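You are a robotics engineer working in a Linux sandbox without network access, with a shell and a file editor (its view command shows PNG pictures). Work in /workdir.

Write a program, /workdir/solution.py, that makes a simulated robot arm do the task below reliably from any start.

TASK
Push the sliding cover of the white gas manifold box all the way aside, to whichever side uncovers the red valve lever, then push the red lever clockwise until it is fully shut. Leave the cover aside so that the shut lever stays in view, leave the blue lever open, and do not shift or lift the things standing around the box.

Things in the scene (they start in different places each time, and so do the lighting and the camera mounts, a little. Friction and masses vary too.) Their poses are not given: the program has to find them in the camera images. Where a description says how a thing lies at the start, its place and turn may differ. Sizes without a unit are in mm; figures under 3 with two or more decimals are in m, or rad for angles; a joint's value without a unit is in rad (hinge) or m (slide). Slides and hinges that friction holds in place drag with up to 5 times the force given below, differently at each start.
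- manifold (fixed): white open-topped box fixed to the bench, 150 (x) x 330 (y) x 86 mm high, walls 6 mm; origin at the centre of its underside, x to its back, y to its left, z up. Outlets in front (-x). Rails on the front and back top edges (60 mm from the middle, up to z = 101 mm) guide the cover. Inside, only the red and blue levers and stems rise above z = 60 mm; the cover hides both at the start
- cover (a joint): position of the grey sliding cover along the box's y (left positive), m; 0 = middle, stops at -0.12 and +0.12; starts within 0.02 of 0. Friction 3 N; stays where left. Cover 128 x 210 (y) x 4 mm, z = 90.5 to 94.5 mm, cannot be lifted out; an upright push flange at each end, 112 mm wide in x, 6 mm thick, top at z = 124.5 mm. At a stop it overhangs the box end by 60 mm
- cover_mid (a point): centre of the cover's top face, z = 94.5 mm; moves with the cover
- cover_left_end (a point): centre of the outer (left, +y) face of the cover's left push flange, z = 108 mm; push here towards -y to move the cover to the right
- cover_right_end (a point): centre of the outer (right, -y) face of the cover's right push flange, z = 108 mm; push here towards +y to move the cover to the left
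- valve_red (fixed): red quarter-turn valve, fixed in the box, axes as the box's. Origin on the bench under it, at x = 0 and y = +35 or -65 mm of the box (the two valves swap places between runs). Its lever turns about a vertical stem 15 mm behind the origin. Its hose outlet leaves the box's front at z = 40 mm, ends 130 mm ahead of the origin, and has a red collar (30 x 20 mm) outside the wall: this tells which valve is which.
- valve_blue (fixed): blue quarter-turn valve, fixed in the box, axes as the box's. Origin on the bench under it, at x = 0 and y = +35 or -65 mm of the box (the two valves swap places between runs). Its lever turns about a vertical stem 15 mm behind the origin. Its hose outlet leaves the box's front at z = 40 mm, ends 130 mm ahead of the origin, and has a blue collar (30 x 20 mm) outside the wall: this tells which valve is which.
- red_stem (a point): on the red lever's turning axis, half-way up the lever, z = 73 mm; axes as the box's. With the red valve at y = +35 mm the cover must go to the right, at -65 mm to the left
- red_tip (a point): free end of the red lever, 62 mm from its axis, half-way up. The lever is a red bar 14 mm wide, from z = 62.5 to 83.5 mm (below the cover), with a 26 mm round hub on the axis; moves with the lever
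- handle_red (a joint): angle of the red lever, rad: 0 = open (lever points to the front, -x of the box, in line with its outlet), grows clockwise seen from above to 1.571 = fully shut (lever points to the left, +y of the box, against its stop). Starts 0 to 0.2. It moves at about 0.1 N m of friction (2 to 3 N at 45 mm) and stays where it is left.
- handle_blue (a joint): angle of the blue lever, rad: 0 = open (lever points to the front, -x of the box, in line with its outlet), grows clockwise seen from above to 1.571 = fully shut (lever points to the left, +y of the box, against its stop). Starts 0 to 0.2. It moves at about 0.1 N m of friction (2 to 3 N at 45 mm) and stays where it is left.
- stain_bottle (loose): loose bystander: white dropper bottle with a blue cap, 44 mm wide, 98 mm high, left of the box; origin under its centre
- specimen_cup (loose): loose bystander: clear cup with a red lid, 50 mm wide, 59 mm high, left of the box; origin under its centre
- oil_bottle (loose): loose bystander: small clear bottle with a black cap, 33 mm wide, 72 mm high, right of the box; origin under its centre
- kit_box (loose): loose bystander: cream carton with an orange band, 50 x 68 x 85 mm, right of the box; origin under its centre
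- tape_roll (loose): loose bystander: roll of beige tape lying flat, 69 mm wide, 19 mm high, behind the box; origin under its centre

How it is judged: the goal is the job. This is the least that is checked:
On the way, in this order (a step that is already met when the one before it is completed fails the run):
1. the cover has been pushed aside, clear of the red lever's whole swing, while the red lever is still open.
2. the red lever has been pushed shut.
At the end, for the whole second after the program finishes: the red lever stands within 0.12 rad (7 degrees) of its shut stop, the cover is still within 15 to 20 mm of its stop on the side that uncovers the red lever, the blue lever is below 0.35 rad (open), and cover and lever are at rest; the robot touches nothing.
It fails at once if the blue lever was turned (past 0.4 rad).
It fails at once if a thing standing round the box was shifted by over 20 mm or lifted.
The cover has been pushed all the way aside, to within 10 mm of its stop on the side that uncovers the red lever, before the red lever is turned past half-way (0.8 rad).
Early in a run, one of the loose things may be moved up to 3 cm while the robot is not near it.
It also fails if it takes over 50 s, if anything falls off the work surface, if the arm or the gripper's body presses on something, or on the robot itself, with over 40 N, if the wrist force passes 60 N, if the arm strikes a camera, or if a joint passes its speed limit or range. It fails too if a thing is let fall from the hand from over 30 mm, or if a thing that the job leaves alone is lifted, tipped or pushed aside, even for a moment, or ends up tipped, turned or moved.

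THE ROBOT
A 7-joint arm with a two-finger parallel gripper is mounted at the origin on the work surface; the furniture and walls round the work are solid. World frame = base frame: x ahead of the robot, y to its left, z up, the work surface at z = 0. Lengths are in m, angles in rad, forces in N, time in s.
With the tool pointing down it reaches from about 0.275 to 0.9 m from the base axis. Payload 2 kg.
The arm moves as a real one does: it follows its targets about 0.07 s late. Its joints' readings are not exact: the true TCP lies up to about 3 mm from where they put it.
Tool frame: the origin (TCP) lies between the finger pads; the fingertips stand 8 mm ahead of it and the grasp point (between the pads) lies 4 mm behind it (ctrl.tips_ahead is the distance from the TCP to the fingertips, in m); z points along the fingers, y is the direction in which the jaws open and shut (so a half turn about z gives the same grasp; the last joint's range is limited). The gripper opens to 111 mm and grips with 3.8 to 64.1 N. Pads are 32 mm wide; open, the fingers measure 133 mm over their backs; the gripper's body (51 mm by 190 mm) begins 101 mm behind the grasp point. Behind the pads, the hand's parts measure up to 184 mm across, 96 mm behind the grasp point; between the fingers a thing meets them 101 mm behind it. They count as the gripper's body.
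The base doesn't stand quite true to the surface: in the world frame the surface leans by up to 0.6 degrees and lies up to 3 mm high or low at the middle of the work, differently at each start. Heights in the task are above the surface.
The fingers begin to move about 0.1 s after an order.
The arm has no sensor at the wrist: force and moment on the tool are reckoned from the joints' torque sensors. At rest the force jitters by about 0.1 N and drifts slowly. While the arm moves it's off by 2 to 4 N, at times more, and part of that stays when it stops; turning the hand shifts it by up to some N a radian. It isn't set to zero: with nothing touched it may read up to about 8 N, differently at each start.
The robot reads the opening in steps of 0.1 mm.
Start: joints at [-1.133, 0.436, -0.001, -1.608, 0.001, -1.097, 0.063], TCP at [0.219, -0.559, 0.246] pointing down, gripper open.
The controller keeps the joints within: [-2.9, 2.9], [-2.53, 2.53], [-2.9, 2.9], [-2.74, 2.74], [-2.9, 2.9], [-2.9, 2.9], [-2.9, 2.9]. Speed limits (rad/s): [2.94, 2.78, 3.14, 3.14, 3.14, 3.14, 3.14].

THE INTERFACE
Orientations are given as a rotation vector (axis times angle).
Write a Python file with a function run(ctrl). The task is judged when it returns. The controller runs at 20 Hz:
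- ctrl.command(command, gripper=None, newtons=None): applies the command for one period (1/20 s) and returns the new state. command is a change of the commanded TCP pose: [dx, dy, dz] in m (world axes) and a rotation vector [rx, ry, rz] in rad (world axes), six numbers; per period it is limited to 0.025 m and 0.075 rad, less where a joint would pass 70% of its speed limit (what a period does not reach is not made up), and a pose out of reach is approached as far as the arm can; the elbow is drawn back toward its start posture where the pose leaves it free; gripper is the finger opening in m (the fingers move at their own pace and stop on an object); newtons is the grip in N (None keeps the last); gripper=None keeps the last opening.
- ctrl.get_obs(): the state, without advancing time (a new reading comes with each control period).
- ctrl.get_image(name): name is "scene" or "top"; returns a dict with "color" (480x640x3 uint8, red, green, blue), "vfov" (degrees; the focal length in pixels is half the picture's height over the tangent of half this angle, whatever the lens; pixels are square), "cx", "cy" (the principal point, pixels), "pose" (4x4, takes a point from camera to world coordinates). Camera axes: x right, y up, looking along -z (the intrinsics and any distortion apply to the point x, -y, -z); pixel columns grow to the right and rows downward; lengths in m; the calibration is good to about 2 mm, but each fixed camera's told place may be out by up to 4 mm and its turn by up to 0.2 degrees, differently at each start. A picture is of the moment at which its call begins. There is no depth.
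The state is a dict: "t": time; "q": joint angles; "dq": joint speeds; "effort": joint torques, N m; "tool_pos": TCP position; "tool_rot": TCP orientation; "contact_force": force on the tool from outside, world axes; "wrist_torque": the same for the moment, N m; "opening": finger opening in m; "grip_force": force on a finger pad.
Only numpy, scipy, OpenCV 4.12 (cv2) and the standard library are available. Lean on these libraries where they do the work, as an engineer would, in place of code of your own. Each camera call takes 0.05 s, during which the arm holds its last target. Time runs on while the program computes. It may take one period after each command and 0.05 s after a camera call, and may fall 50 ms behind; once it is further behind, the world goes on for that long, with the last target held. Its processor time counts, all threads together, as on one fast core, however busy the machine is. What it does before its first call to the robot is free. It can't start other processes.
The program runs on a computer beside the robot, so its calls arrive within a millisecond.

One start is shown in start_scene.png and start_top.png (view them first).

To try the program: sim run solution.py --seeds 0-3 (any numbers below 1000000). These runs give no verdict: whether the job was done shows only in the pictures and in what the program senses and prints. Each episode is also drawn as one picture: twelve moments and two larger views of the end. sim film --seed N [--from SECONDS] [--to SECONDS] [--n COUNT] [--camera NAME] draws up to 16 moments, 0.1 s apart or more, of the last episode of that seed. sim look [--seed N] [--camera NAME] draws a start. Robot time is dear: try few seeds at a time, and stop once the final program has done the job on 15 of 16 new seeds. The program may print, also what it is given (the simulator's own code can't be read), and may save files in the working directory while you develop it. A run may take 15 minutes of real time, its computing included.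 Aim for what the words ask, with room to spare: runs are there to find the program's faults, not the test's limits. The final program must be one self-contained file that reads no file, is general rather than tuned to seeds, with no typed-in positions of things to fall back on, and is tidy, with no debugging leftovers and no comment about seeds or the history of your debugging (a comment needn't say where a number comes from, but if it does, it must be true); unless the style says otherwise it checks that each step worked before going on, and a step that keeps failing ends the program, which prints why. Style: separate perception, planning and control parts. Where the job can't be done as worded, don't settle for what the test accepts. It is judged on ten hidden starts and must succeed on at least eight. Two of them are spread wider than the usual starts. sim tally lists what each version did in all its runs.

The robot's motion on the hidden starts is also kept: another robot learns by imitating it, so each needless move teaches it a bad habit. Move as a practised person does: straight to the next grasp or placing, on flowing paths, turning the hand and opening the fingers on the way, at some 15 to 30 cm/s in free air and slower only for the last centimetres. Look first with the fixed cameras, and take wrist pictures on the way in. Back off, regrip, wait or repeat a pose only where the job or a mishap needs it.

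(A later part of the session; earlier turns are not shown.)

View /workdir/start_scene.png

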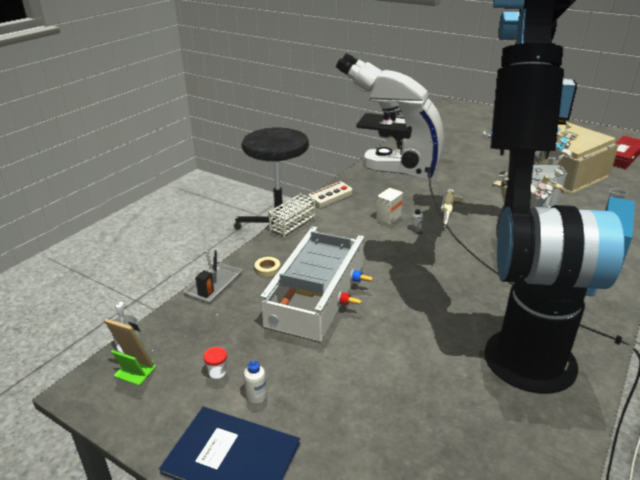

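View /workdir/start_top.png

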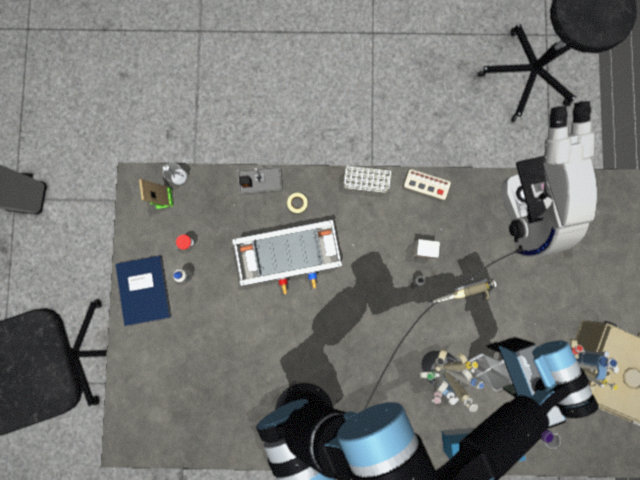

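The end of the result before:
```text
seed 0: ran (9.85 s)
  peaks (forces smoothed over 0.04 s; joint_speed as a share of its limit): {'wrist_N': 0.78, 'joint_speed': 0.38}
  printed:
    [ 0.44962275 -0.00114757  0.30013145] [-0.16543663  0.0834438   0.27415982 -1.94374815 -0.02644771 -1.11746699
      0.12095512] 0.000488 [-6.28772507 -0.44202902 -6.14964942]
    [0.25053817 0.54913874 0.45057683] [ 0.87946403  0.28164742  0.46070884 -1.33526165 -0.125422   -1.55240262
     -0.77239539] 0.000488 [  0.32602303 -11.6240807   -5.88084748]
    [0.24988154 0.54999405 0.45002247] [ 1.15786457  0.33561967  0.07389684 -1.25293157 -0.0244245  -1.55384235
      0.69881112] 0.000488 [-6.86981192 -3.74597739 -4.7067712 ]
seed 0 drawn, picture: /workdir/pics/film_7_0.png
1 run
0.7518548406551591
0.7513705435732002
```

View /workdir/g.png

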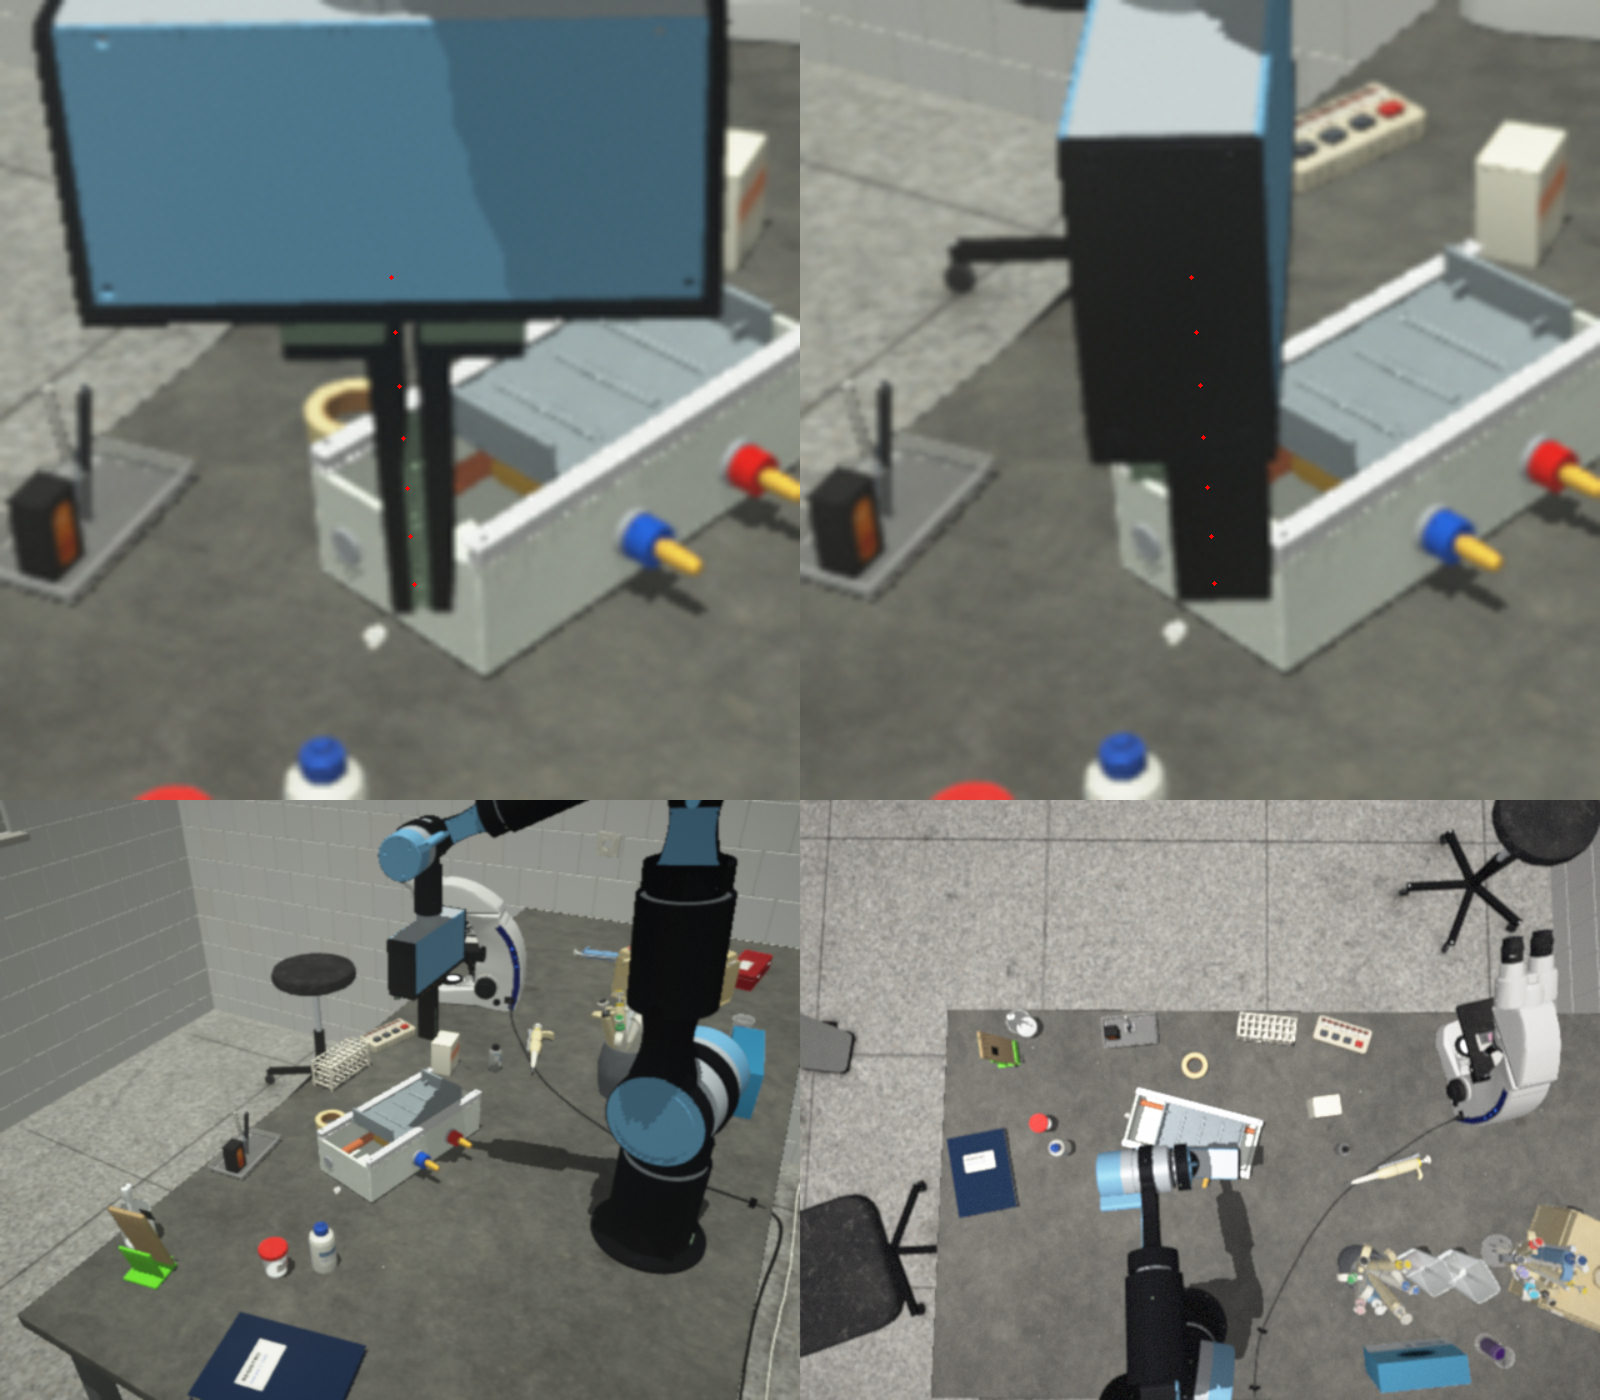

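```bash
cd /workdir; cat > perc.py <<'E'
"""Slide the manifold's cover aside and push the red valve lever shut.

The closed fingers serve as a pusher. The overhead camera finds the box, the
cover and the lever; both end stops are found by feel. Lengths are in m.
"""
from dataclasses import dataclass, replace

import cv2
import numpy as np
from scipy.interpolate import CubicSpline
from scipy.ndimage import gaussian_filter1d, map_coordinates
from scipy.optimize import least_squares
from scipy.spatial.transform import Rotation

# The manifold, in its own frame (x to its back, y to its left).
BOX_HALF_X, BOX_HALF_Y, WALL_TOP = 0.075, 0.165, 0.086
RAIL_INNER, RAIL_TOP = 0.060, 0.101
COVER_HALF, COVER_STOP, COVER_Z, FLANGE_TOP = 0.105, 0.120, 0.0925, 0.1245
VALVE_LEFT, VALVE_RIGHT = 0.035, -0.065
COLLAR_X, COLLAR_Z = -0.088, 0.040
STEM_X = 0.015
LEVER_HALF_WIDTH, LEVER_TOP, LEVER_SHUT = 0.007, 0.0835, np.pi / 2


class StepFailed(Exception):
    """A step did not work; the message says why."""


def turned(points, angle):
    """Points (..., 3) turned about the vertical."""
    return np.asarray(points, float) @ Rotation.from_euler("z", angle).as_matrix().T


@dataclass(frozen=True)
class Box:
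    """Where the manifold stands and which of its two valves is the red one."""
    x: float
    y: float
    yaw: float
    red_y: float

    @property
    def side(self):
        """Direction along the box's y in which the cover has to go."""
        return -1.0 if self.red_y == VALVE_LEFT else 1.0

    def to_world(self, points):
        return turned(points, self.yaw) + [self.x, self.y, 0.0]

    def to_local(self, points):
        return turned(np.asarray(points) - [self.x, self.y, 0.0], -self.yaw)


# ---------------------------------------------------------------- perception

class View:
    """One calibrated picture."""

    def __init__(self, image):
        self.rgb = image["color"]
        self.focal = self.rgb.shape[0] / 2 / np.tan(np.radians(image["vfov"]) / 2)
        self.centre = np.array([image["cx"], image["cy"]])
        self.axes = image["pose"][:3, :3] * [1, -1, -1]
        self.eye = image["pose"][:3, 3]

    def project(self, points):
        seen = (points - self.eye) @ self.axes
        return self.centre + self.focal * seen[..., :2] / seen[..., 2:]

    def on_plane(self, pixel, height):
        ray = self.axes @ np.append((pixel - self.centre) / self.focal, 1.0)
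        return self.eye + ray * (height - self.eye[2]) / ray[2]

    def colours(self, points):
        """Interpolated colours at world points (..., 3)."""
        u, v = np.moveaxis(self.project(points), -1, 0)
        return np.stack([map_coordinates(self.rgb[..., c], [v, u], float, order=1)
                         for c in range(3)], -1)

    def blobs(self, mask, height):
        """Centres of the patches of a mask, taken to lie at the given height."""
        _, _, stats, centres = cv2.connectedComponentsWithStats(mask.astype(np.uint8))
        return [self.on_plane(c, height)
                for c, s in zip(centres[1:], stats[1:]) if s[cv2.CC_STAT_AREA] >= 10]


def grid(xs, ys, z):
    """Points (len(xs), len(ys), 3) on a level plane."""
    x, y = np.meshgrid(xs, ys, indexing="ij")
    return np.stack([x, y, np.full_like(x, z)], -1)


def is_red(rgb):
    r, g, b = np.moveaxis(rgb.astype(float), -1, 0)
    return (r > 1.9 * g + 10) & (r > 1.9 * b + 10) & (g - b < 0.2 * (r - b))


def is_blue(rgb):
    r, g, b = np.moveaxis(rgb.astype(float), -1, 0)
    return (b > 2.0 * r + 10) & (b > 1.3 * g + 10)


def rail_contrast(view, box):
    """How much brighter the two rails are than the bench beside them."""
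    ys = np.linspace(-0.15, 0.15, 21)
    mid = (RAIL_INNER + BOX_HALF_X) / 2
    rails = view.colours(box.to_world(grid([-mid, mid], ys, RAIL_TOP))).min(-1)
    bench = view.colours(box.to_world(grid([-0.1, 0.1], ys, RAIL_TOP))).min(-1)
    return np.median(rails - bench, axis=1).min()


def collar_guesses(view):
    """A rough box pose for each red and blue patch spaced like the two collars."""
    blues = view.blobs(is_blue(view.rgb), COLLAR_Z)
    for red in view.blobs(is_red(view.rgb), COLLAR_Z):
        for blue in blues:
            if abs(np.linalg.norm(red - blue) - (VALVE_LEFT - VALVE_RIGHT)) > 0.015:
                continue
            for left, right, red_y in ((red, blue, VALVE_LEFT), (blue, red, VALVE_RIGHT)):
                along = left - right
                yaw = np.arctan2(-along[0], along[1])
                origin = left - turned([COLLAR_X, VALVE_LEFT, 0.0], yaw)
                yield Box(origin[0], origin[1], yaw, red_y)


def fit_outline(view, box, search):
    """Move the box so that its outline lies on the white-to-bench edges nearby."""
    long_side, short_side = np.linspace(-0.155, 0.155, 32), np.linspace(-0.055, 0.055, 12)
    points, normals = [], []
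    for sign in (-1.0, 1.0):
        points += [grid([sign * BOX_HALF_X], long_side, RAIL_TOP)[0],
                   grid(short_side, [sign * BOX_HALF_Y], WALL_TOP)[:, 0]]
        normals += [[sign, 0, 0]] * len(long_side) + [[0, sign, 0]] * len(short_side)
    points, normals = np.vstack(points), np.array(normals)
    offsets = np.arange(-search, search, 0.0005)
    probes = box.to_world(points[:, None] + offsets[:, None] * normals[:, None])
    slope = gaussian_filter1d(view.colours(probes).min(-1), 3, axis=1, order=1)
    edges = probes[np.arange(len(points)), slope.argmin(1)]

    def misfit(p):
        return ((Box(*p[:3], box.red_y).to_local(edges) - points) * normals).sum(1) - p[3]

    # The fourth unknown is the bloom that widens a bright thing on all sides.
    fit = least_squares(misfit, [box.x, box.y, box.yaw, 0.0], loss="soft_l1", f_scale=0.001)
    return Box(*fit.x[:3], box.red_y), fit
E
cat > t1.py <<'E'
from perc import *
import pickle,glob,time
t=[]
for f in sorted(glob.glob('data/g*')):
    d=pickle.load(open(f,'rb'));v=View(d['top']);t0=time.time()
    G=[(rail_contrast(v,b),b) for b in collar_guesses(v)]
    b0=max(G,key=lambda g:g[0])[1]
    b,_=fit_outline(v,b0,.012);b,fit=fit_outline(v,b,.006)
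    print([round(g[0]) for g in G],np.round(b.to_local([b0.x,b0.y,0]),4),round(b0.yaw-b.yaw,3),fit.x.round(4),[ (1000*np.median(k)).round(1) for k in np.split(fit.fun,[32,44,76])],time.time()-t0)
    im=v.colours(b.to_world(grid(np.arange(.1,-.14,-.0006),np.arange(.19,-.19,-.0006),.095))).astype(np.uint8)[...,::-1].copy()
    t.append(im)
    s=View(d['scene']);im=s.rgb[...,::-1].copy();im=cv2.resize(im,None,fx=3,fy=3,interpolation=cv2.INTER_CUBIC)
    for z in(0,.101):
        P=(s.project(b.to_world([[.075,.165,z],[.075,-.165,z],[-.075,-.165,z],[-.075,.165,z]]))+.5)*3-.5
        cv2.polylines(im,[P.round().astype(np.int32)],True,(0,255,0))
    u,w=(s.project(np.array([b.x,b.y,.05]))*3).astype(int)
    t[-1]=np.vstack([t[-1],im[w-210:w+210,u-300:u-300+t[-1].shape[1]]])
cv2.imwrite('g.png',np.vstack([np.hstack(t[:3]),np.hstack(t[3:6])]))
E
python3 t1.py
```

View /workdir/g.png

```text
[-40, 129] [-0.0012  0.0003  0.    ] -0.001 [ 0.5577  0.0559 -0.2144  0.0016] [np.float64(-0.1), np.float64(-0.0), np.float64(-0.1), np.float64(-0.1)] 0.09136271476745605
[-5, 1, -64, 133] [-0.0008  0.0005  0.    ] 0.002 [0.5525 0.0086 0.0432 0.0015] [np.float64(0.3), np.float64(-0.5), np.float64(0.5), np.float64(-0.5)] 0.0544583797454834
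[-2, 0, -21, 130] [-0.0011 -0.0004  0.    ] -0.005 [ 0.5682 -0.053   0.2318  0.0012] [np.float64(0.1), np.float64(-0.2), np.float64(-0.1), np.float64(-0.2)] 0.04347705841064453
[-36, 138] [-0.0022 -0.001   0.    ] -0.002 [ 0.5118 -0.0047 -0.2545  0.0019] [np.float64(0.2), np.float64(-0.4), np.float64(0.1), np.float64(-0.4)] 0.029771089553833008
[122, -36] [-0.0012  0.0006  0.    ] -0.002 [ 0.5496  0.108  -0.1151  0.0013] [np.float64(0.2), np.float64(-0.2), np.float64(0.3), np.float64(-0.4)] 0.023962974548339844
[-3, -5, -16, 120] [-0.0017 -0.0007  0.    ] -0.005 [ 0.5584 -0.0305 -0.2218  0.0011] [np.float64(0.1), np.float64(-0.1), np.float64(-0.1), np.float64(-0.1)] 0.04812932014465332
```

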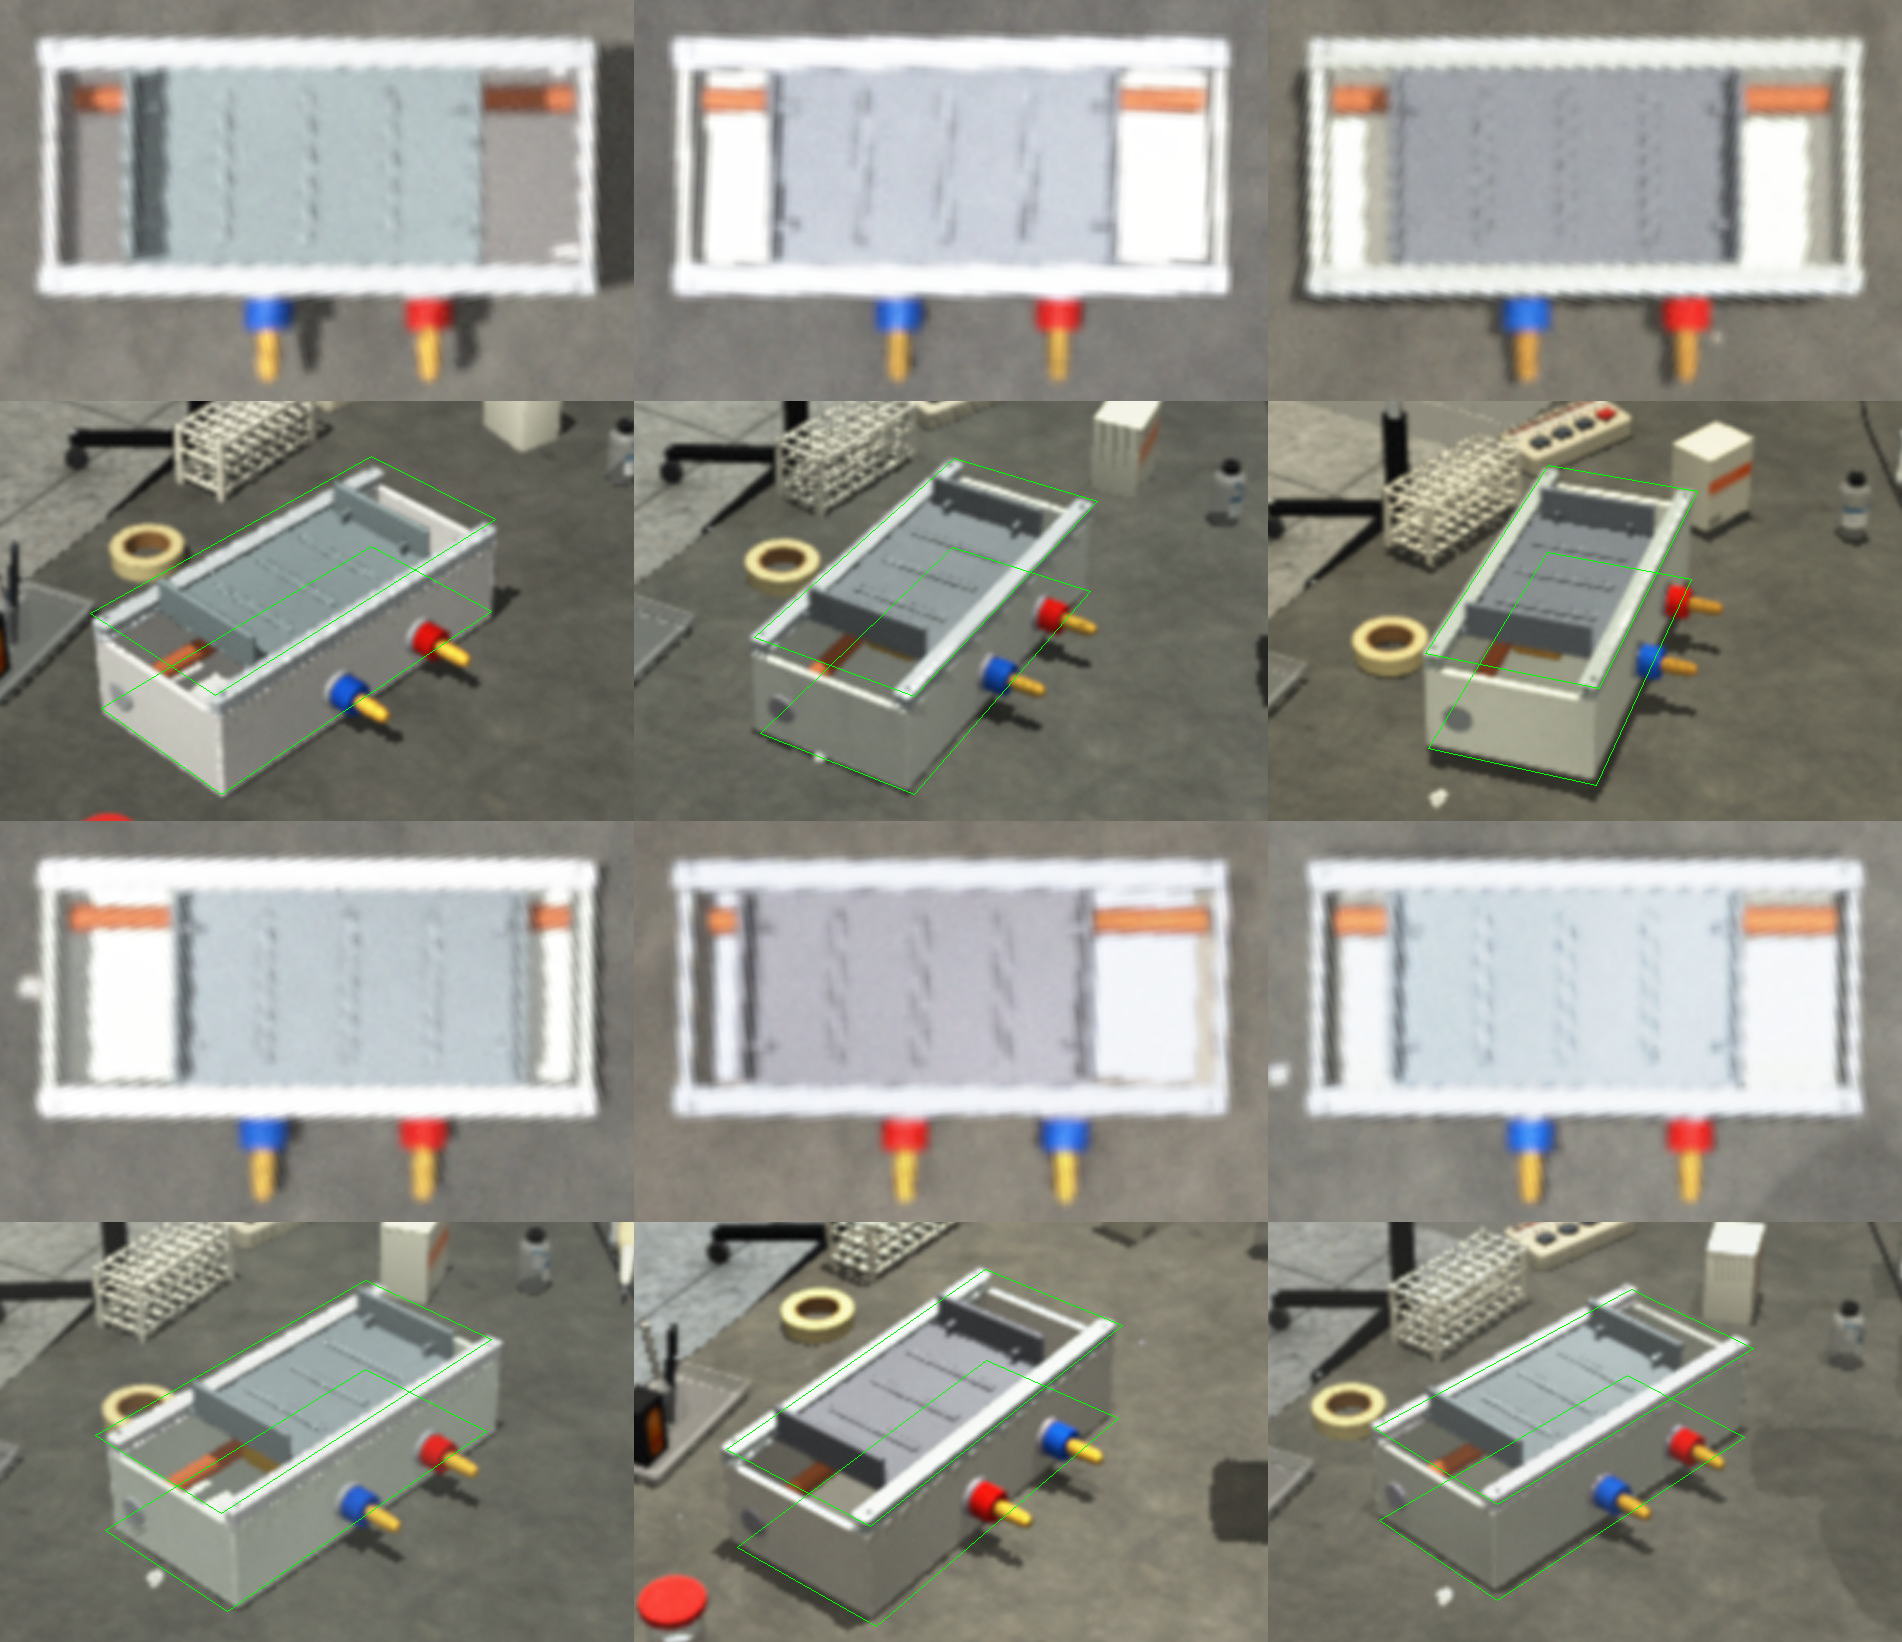

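```bash
cd /workdir; python3 - <<'E'
s=open('perc.py').read()
s=s.replace("from scipy.interpolate import CubicSpline\n","")
s=s.replace('''np.pi / 2


class StepFailed''','''np.pi / 2

# The closed fingers: half their width (tool x) and thickness (tool y).
FINGER_HALF_WIDTH, FINGER_HALF_THICK = 0.016, 0.011

PERIOD = 0.05
ATTEMPTS = 3


class StepFailed''')
s=s.replace("    return Box(*fit.x[:3], box.red_y), fit\n","    return Box(*fit.x[:3], box.red_y), np.median(np.abs(fit.fun))\n")
s=s.replace('''    """Move the box so that its outline lies on the white-to-bench edges nearby."""''','''    """Lay the box's outline on the white-to-bench edges nearby; also gives the misfit."""''')
s=s.replace("COLLAR_X, COLLAR_Z = -0.088","COLLAR_X, COLLAR_Z = -0.089")
s+='''

def find_box(view):
    """The box's pose, or None."""
    box = max(collar_guesses(view), key=lambda b: rail_contrast(view, b), default=None)
    if box is None:
        return None
    for search in (0.012, 0.006):
        box, misfit = fit_outline(view, box, search)
    return box if misfit < 0.002 and rail_contrast(view, box) > 25 else None


def find_cover(view, box):
    """How far the cover has gone towards its goal, or None.

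    The copper pipe along the back of the box shows up to the flange to be pushed.
    """
    along = np.arange(-0.145, 0.050, 0.001)
    strip = grid(np.arange(0.030, 0.056, 0.002), box.side * along, FLANGE_MID)
    r, _, b = np.moveaxis(view.colours(box.to_world(strip)), -1, 0)
    copper = gaussian_filter1d(((r - b) / (r + b + 20)).max(0), 1.5)
    if copper.max() < 0.2:
        return None
    threshold = (copper.max() + copper.min()) / 2
    return along[copper > threshold][-1] + COVER_HALF


def find_lever(view, box):
    """The red lever's angle, or None."""
    span = np.arange(-0.060, 0.060, 0.0015)
    spokes = grid(span, span, 0.0).reshape(-1, 3)
    radius = np.linalg.norm(spokes, axis=1)
    spokes = spokes[(radius > 0.025) & (radius < 0.058)]
    red = is_red(view.colours(box.to_world(spokes + [STEM_X, box.red_y, LEVER_TOP])))
    if red.sum() < 50:
        return None
    x, y, _ = np.median(spokes[red], axis=0)
    return np.arctan2(y, -x)


def find_box_and_cover(view):
    box = find_box(view)
    cover = None if box is None else find_cover(view, box)
    return None if cover is None else (box, cover)


def find_cover_and_lever(view, box):
    found = find_cover(view, box), find_lever(view, box)
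    return None if None in found else found


def look(ctrl, finder, what):
    """Apply a finder to fresh overhead pictures until it succeeds."""
    for _ in range(ATTEMPTS):
        found = finder(View(ctrl.get_image("top")))
        if found is not None:
            return found
    raise StepFailed(f"cannot see {what}")


# ------------------------------------------------------------------ planning
# A pose is [x, y, z, yaw] of the fingertips, pointing down.

CLEAR_Z = 0.150             # above the flanges and the things round the box
COVER_PUSH_Z = 0.103        # beside a flange, above the walls and levers
LEVER_PUSH_Z = 0.071        # beside the lever, above the valve bodies
# Before the sweep the fingers stand here from the stem. Swung about the stem they
# clear the hub and the front rail, and push with their outer edge, far out on the lever.
LEVER_STANCE = np.array([-0.032, -0.028, 0.0])
PUSH_X = STEM_X + LEVER_STANCE[0]
PUSH_EDGE = LEVER_STANCE[:2] + [-FINGER_HALF_WIDTH, FINGER_HALF_THICK]
PUSH_RADIUS = np.linalg.norm(PUSH_EDGE)
SWING_LEAD = np.arctan(PUSH_EDGE[1] / PUSH_EDGE[0]) - np.arcsin(LEVER_HALF_WIDTH / PUSH_RADIUS)
DOUBT = 0.012               # how far a thing may be from where the camera puts it

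FREE_SPEED, NEAR_SPEED, PUSH_SPEED, MEET_SPEED, FEEL_SPEED = 0.30, 0.15, 0.15, 0.06, 0.015
ACCELERATION, TURN_SPEED = 0.7, 1.2
STEP = 0.001                # spacing of a path's samples


def box_pose(box, x, y, z, turn=0.0):
    return np.append(box.to_world([x, y, z]), box.yaw + turn)


def cover_pose(box, travel, z=COVER_PUSH_Z):
    """Fingers against the flange when the cover has gone `travel` towards its goal."""
    return box_pose(box, PUSH_X, box.side * (travel - COVER_HALF - FINGER_HALF_THICK), z)


def lever_pose(box, swing, z=LEVER_PUSH_Z):
    """Fingers swung clockwise about the stem; the lever's angle is SWING_LEAD less."""
    x, y, _ = turned(LEVER_STANCE, -swing)
    return box_pose(box, STEM_X + x, box.red_y + y, z, -swing)


def raised(pose, z):
    return np.array([pose[0], pose[1], z, pose[3]])


class Path:
    """Straight legs with rounded corners, each leg with its own top speed."""

    def __init__(self, start):
        self.poses, self.speeds, self.roundings = [np.array(start)], [0.0], [0.0]

    def to(self, pose, speed, rounding=0.0):
        """Add a leg; `rounding` is how far before and after its end the corner is cut."""
        if np.linalg.norm((pose - self.poses[-1])[:3]) > STEP / 10:
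            self.poses.append(pose)
            self.speeds.append(speed)
            self.roundings.append(rounding)
        return self

    def outline(self):
        """Rows of pose and top speed along the rounded path."""
        poses = np.array(self.poses)
        lengths = np.linalg.norm(np.diff(poses[:, :3], axis=0), axis=1)
        rows = [np.append(poses[0], self.speeds[1])]
        for i in range(1, len(poses) - 1):
            cuts = [min(self.roundings[i] / lengths[leg],
                        0.5 if self.roundings[other] else 0.9)
                    for leg, other in ((i - 1, i - 1), (i, i + 1))]
            corner = np.append(poses[i], min(self.speeds[i:i + 2]))
            entry = np.append(poses[i] + cuts[0] * (poses[i - 1] - poses[i]), self.speeds[i])
            leave = np.append(poses[i] + cuts[1] * (poses[i + 1] - poses[i]), self.speeds[i + 1])
            t = np.linspace(0, 1, 40)[:, None]
            rows.extend((1 - t) ** 2 * entry + 2 * t * (1 - t) * corner + t ** 2 * leave)
        return np.array(rows + [np.append(poses[-1], self.speeds[-1])])

    def timed(self):
        """One pose per control period, from rest to rest, within the speed limits."""
        rows = self.outline()
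        run = np.append(0, np.cumsum(np.linalg.norm(np.diff(rows[:, :3], axis=0), axis=1)))
        s, ds = np.linspace(0, run[-1], int(run[-1] / STEP) + 5, retstep=True)
        rows = np.column_stack([np.interp(s, run, column) for column in rows.T])
        heading = np.gradient(rows[:, :4], ds, axis=0)
        bend = np.linalg.norm(np.gradient(heading[:, :3], ds, axis=0), axis=1)
        speed = np.min([rows[:, 4], np.sqrt(ACCELERATION / (bend + 1e-6)),
                        TURN_SPEED / (np.abs(heading[:, 3]) + 1e-6)], axis=0)
        speed[[0, -1]] = 0.0
        gain = 2 * ACCELERATION * s
        squared = np.minimum(np.minimum.accumulate(speed ** 2 - gain) + gain,
                             np.minimum.accumulate((speed ** 2 + gain)[::-1])[::-1] - gain)
        speed = np.sqrt(np.maximum(squared, 0.0))
        times = np.append(0, np.cumsum(2 * ds / (speed[1:] + speed[:-1])))
        ticks = np.arange(1, int(times[-1] / PERIOD) + 2) * PERIOD
        along = CubicHermiteSpline(times, s, speed)(np.minimum(ticks, times[-1]))
        return np.column_stack([np.interp(along, s, column) for column in rows[:, :4].T])


def plan_cover_push(start, box, travel):
    """From the open air down behind the flange and on to a little beyond the cover's stop."""
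    behind = travel - DOUBT - 0.006
    above = cover_pose(box, behind, CLEAR_Z + 0.015)
    path = Path(start)
    if start[2] > above[2]:
        # Stay high until the hand has left whatever stands below its start.
        path.to(raised(start + 0.5 * (above - start), start[2]), FREE_SPEED, 0.15)
    path.to(above, FREE_SPEED, 0.045)
    path.to(cover_pose(box, behind), NEAR_SPEED, 0.012)
    path.to(cover_pose(box, min(travel + 0.005, COVER_STOP - DOUBT)), MEET_SPEED)
    path.to(cover_pose(box, COVER_STOP - DOUBT), PUSH_SPEED)
    return path.to(cover_pose(box, COVER_STOP + 1.5 * DOUBT), FEEL_SPEED).timed()


def plan_lever_push(start, box):
    """Down beside the open lever and round to a little beyond its stop."""
    path = Path(start)
    path.to(lever_pose(box, 0.0, start[2]), NEAR_SPEED, 0.012)
    path.to(lever_pose(box, 0.0), NEAR_SPEED, 0.004)
    shut, doubt = LEVER_SHUT + SWING_LEAD, DOUBT / PUSH_RADIUS
    for swing in np.arange(0.1, shut + 1.5 * doubt, 0.025):
        path.to(lever_pose(box, swing), MEET_SPEED if swing < shut - doubt else FEEL_SPEED)
    return path.timed()


def plan_retreat(start, box):
    """Off the lever, up, and out over the box's front, which frees the camera's view."""
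    off = start + np.append(turned([-0.008, 0.0, 0.004], box.yaw), 0.0)
    out = start + np.append(turned([-0.15, 0.0, 0.0], box.yaw), 0.0)
    path = Path(start).to(off, NEAR_SPEED, 0.006)
    path.to(raised(off, CLEAR_Z), FREE_SPEED, 0.035)
    return path.to(raised(out, CLEAR_Z + 0.02), FREE_SPEED).timed()


# ------------------------------------------------------------------- control

STOP_FORCE = 10.0           # rise over the sliding force that marks an end stop, N
CRASH_FORCE = 38.0          # change of force that halts any move, N


class Arm:
    """Streams poses to the robot with the fingers shut, and watches the force."""

    def __init__(self, ctrl):
        self.ctrl = ctrl
        self.state = ctrl.get_obs()
        self.rotation = Rotation.from_rotvec(self.state["tool_rot"])
        x_axis = self.rotation.apply([1, 0, 0])
        self.target = np.append(self.tips(), np.arctan2(x_axis[1], x_axis[0]))
        self.idle_force = self.state["contact_force"]

    def tips(self):
        return self.state["tool_pos"] - [0.0, 0.0, self.ctrl.tips_ahead]

    def step(self, pose):
        """Command one pose; gives the force on the fingers."""
        rotation = Rotation.from_euler("xz", [np.pi, pose[3]])
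        change = np.append((pose - self.target)[:3], (rotation * self.rotation.inv()).as_rotvec())
        self.state = self.ctrl.command(change, gripper=0.0, newtons=40.0)
        self.target, self.rotation = pose, rotation
        return self.state["contact_force"] - self.idle_force

    def move(self, poses):
        for pose in poses:
            if np.linalg.norm(self.step(pose)) > CRASH_FORCE:
                raise StepFailed("the hand ran into something")

    def push(self, poses):
        """Follow the poses until the slow end of the path meets a stop; tells if it did."""
        strides = np.diff(np.vstack([self.target, poses])[:, :3], axis=0)
        lengths = np.linalg.norm(strides, axis=1)
        slow_from = np.flatnonzero(lengths > 1.2 * FEEL_SPEED * PERIOD)[-1] + 1
        resistance = []
        for i, pose in enumerate(poses):
            force = self.step(pose)
            resistance.append(-force @ strides[i] / max(lengths[i], 1e-9))
            if i >= slow_from and resistance[-1] > np.median(resistance[slow_from - 3:]) + STOP_FORCE:
                return True
            if np.linalg.norm(force) > CRASH_FORCE:
                raise StepFailed("the hand ran into something")
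        return False


# ---------------------------------------------------------------------- task

def run(ctrl):
    arm = Arm(ctrl)
    box, travel = look(ctrl, find_box_and_cover, "the box")
    print(box, travel)
    felt = arm.push(plan_cover_push(arm.target, box, travel))
    err = box.to_local(arm.tips())[1] - box.to_local(cover_pose(box, COVER_STOP)[:3])[1]
    print('cover', felt, err, arm.state['t'])
    dx, dy, _ = turned([0, err, 0], box.yaw)
    fbox = replace(box, x=box.x + dx, y=box.y + dy)
    felt = arm.push(plan_lever_push(arm.target, fbox))
    print('lever', felt, box.yaw - arm.target[3] - SWING_LEAD, arm.state['t'])
    arm.move(plan_retreat(arm.target, fbox))
    print(look(ctrl, lambda v: find_cover_and_lever(v, box), "the lever"))
'''
s=s.replace("COVER_HALF, COVER_STOP, COVER_Z, FLANGE_TOP = 0.105, 0.120, 0.0925, 0.1245","COVER_HALF, COVER_STOP, FLANGE_MID = 0.105, 0.120, 0.108")
s=s.replace("from scipy.ndimage","from scipy.interpolate import CubicHermiteSpline\nfrom scipy.ndimage")
open('solution.py','w').write(s)
E
cat > wrap.txt <<'E'

_run=run
def run(ctrl):
    import pickle,time
    L=[];I=[]
    class C:
        tips_ahead=ctrl.tips_ahead
        get_obs=staticmethod(ctrl.get_obs)
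        def get_image(s,n):
            im=ctrl.get_image(n);I.append(im);return im
        def command(s,c,**k):
            o=ctrl.command(c,**k);L.append((np.array(c),o));return o
    o0=ctrl.get_obs()
    try:_run(C())
    finally:
        f='/workdir/data/r%d.pkl'%time.time_ns();print(f);pickle.dump((o0,L,I),open(f,'wb'))
E
cat > t2.py <<'E'
from solution import *
import pickle,glob,time
for f in sorted(glob.glob('data/g*')):
    d=pickle.load(open(f,'rb'));v=View(d['top']);t0=time.time()
    b,c=find_box_and_cover(v);t1=time.time()
    P=plan_cover_push(np.array([.219,-.559,.238,-1.2]),b,c);t2=time.time()
    Q=plan_lever_push(cover_pose(b,.12),b);t3=time.time();W=plan_retreat(Q[-1],b)
    print(b,round(c,3),len(P),len(Q),len(W),np.round([t1-t0,t2-t1,t3-t2],3))
np.set_printoptions(suppress=True,precision=1,linewidth=150)
for X in(P,Q,W): print(np.c_[b.to_local(X[:,:3])*1000,np.degrees(X[:,3]-b.yaw),np.r_[0,np.linalg.norm(np.diff(X[:,:3],axis=0),axis=1)*2000]][::3])
E
python3 t2.py
```

```text
Box(x=np.float64(0.5576803890693136), y=np.float64(0.05585126860950868), yaw=np.float64(-0.21439540800302667), red_y=-0.065) 0.004 116 82 28 [0.07  0.002 0.011]
Box(x=np.float64(0.5525125734738124), y=np.float64(0.008604289819809189), yaw=np.float64(0.04319279538590112), red_y=-0.065) 0.003 114 82 28 [0.045 0.001 0.008]
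Box(x=np.float64(0.5681801702272617), y=np.float64(-0.05293332165380646), yaw=np.float64(0.23187616899955016), red_y=-0.065) 0.01 112 82 28 [0.044 0.001 0.007]
Box(x=np.float64(0.5117739856902895), y=np.float64(-0.004712060786948056), yaw=np.float64(-0.2545464045309044), red_y=-0.065) -0.023 113 82 28 [0.032 0.001 0.008]
Box(x=np.float64(0.5496096447779633), y=np.float64(0.10797271243016879), yaw=np.float64(-0.11510068201853475), red_y=0.035) -0.022 140 71 28 [0.041 0.001 0.007]
Box(x=np.float64(0.5584147002899754), y=np.float64(-0.030511998963749724), yaw=np.float64(-0.22181482404367533), red_y=-0.065) 0.01 111 82 28 [0.042 0.002 0.009]
[[-214.5 -589.4  238.   -55.9    0. ]
 [-209.4 -577.3  238.   -54.5   12.2]
 [-198.1 -550.7  238.   -51.3   22.8]
 [-181.3 -511.3  238.   -46.6   30. ]
 [-163.8 -469.9  237.7  -41.6   30. ]
 [-146.2 -428.5  235.8  -36.6   30. ]
 [-128.7 -387.2  232.   -31.6   30. ]
 [-111.3 -346.1  226.4  -26.7   30. ]
 [ -93.9 -305.3  218.6  -21.8   30. ]
 [ -76.8 -264.9  208.7  -16.9   30. ]
 [ -59.9 -225.   196.6  -12.1   30. ]
 [ -43.  -185.2  184.2   -7.4   30. ]
 [ -27.6 -149.   171.5   -3.    24.6]
 [ -19.3 -129.3  154.2   -0.6   16.3]
 [ -17.  -124.   132.5    0.    15. ]
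 [ -17.  -123.7  111.6    0.    12. ]
 [ -17.  -116.3  103.5   -0.     6.7]
 [ -17.  -107.2  103.     0.     6. ]
 [ -17.   -97.2  103.     0.     8. ]
 [ -17.   -76.7  103.     0.    15. ]
 [ -17.   -54.2  103.     0.    15. ]
 [ -17.   -31.7  103.     0.    15. ]
 [ -17.   -12.5  103.     0.     9.9]
 [ -17.    -7.   103.     0.     1.5]
 [ -17.    -4.8  103.     0.     1.5]
 [ -17.    -2.5  103.     0.     1.5]
 [ -17.    -0.3  103.     0.     1.5]
 [ -17.     2.   103.     0.     1.5]
 [ -17.     4.2  103.     0.     1.5]
 [ -17.     6.5  103.     0.     1.5]
 [ -17.     8.7  103.     0.     1.5]
 [ -17.    11.   103.     0.     1.5]
 [ -17.    13.2  103.     0.     1.5]
 [ -17.    15.5  103.     0.     1.5]
 [ -17.    17.7  103.     0.     1.5]
 [ -17.    20.   103.     0.     1.5]
 [ -17.    21.8  103.     0.     0.9]]
[[ -17.     3.1  103.     0.     0. ]
 [ -17.   -10.   103.     0.    12.3]
 [ -17.   -32.4  103.     0.    15. ]
 [ -17.   -54.9  103.     0.    15. ]
 [ -17.   -77.4  103.     0.    14.9]
 [ -17.   -91.    98.8    0.     7.8]
 [ -17.   -93.    82.     0.    13.7]
 [ -18.1  -91.6   71.4   -2.4    4.7]
 [ -22.3  -85.3   71.   -12.6    5.1]
 [ -25.4  -78.3   71.   -22.9    5.1]
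 [ -27.1  -70.9   71.   -33.3    5.1]
 [ -27.5  -63.2   71.   -43.6    5.1]
 [ -26.5  -55.7   71.   -53.9    5.1]
 [ -24.1  -48.4   71.   -64.2    5.1]
 [ -20.5  -41.6   71.   -74.5    5.1]
 [ -15.8  -35.7   71.   -84.8    5.1]
 [ -12.9  -32.9   71.   -90.2    1.5]
 [ -11.2  -31.5   71.   -93.2    1.5]
 [  -9.4  -30.2   71.   -96.2    1.5]
 [  -7.5  -28.9   71.   -99.3    1.5]
 [  -5.5  -27.8   71.  -102.3    1.5]
 [  -3.5  -26.7   71.  -105.3    1.5]
 [  -1.5  -25.8   71.  -108.4    1.5]
 [   0.6  -25.    71.  -111.4    1.5]
 [   2.7  -24.3   71.  -114.4    1.5]
 [   4.9  -23.7   71.  -117.5    1.5]
 [   7.1  -23.2   71.  -120.5    1.5]
 [   8.   -23.1   71.  -121.8    0.1]]
[[   7.2  -23.1   71.4 -121.8    0. ]
 [   0.3  -23.1   78.6 -121.8    7.8]
 [   0.   -23.1   98.8 -121.8   17. ]
 [  -1.5  -23.1  128.5 -121.8   18. ]
 [ -13.5  -23.1  147.  -121.8   14.5]
 [ -38.9  -23.1  155.5 -121.8   20.8]
 [ -79.5  -23.1  161.2 -121.8   30. ]
 [-115.8  -23.1  166.3 -121.8   21. ]
 [-136.6  -23.1  169.2 -121.8   10.5]
 [-142.   -23.1  170.  -121.8    0.4]]
```

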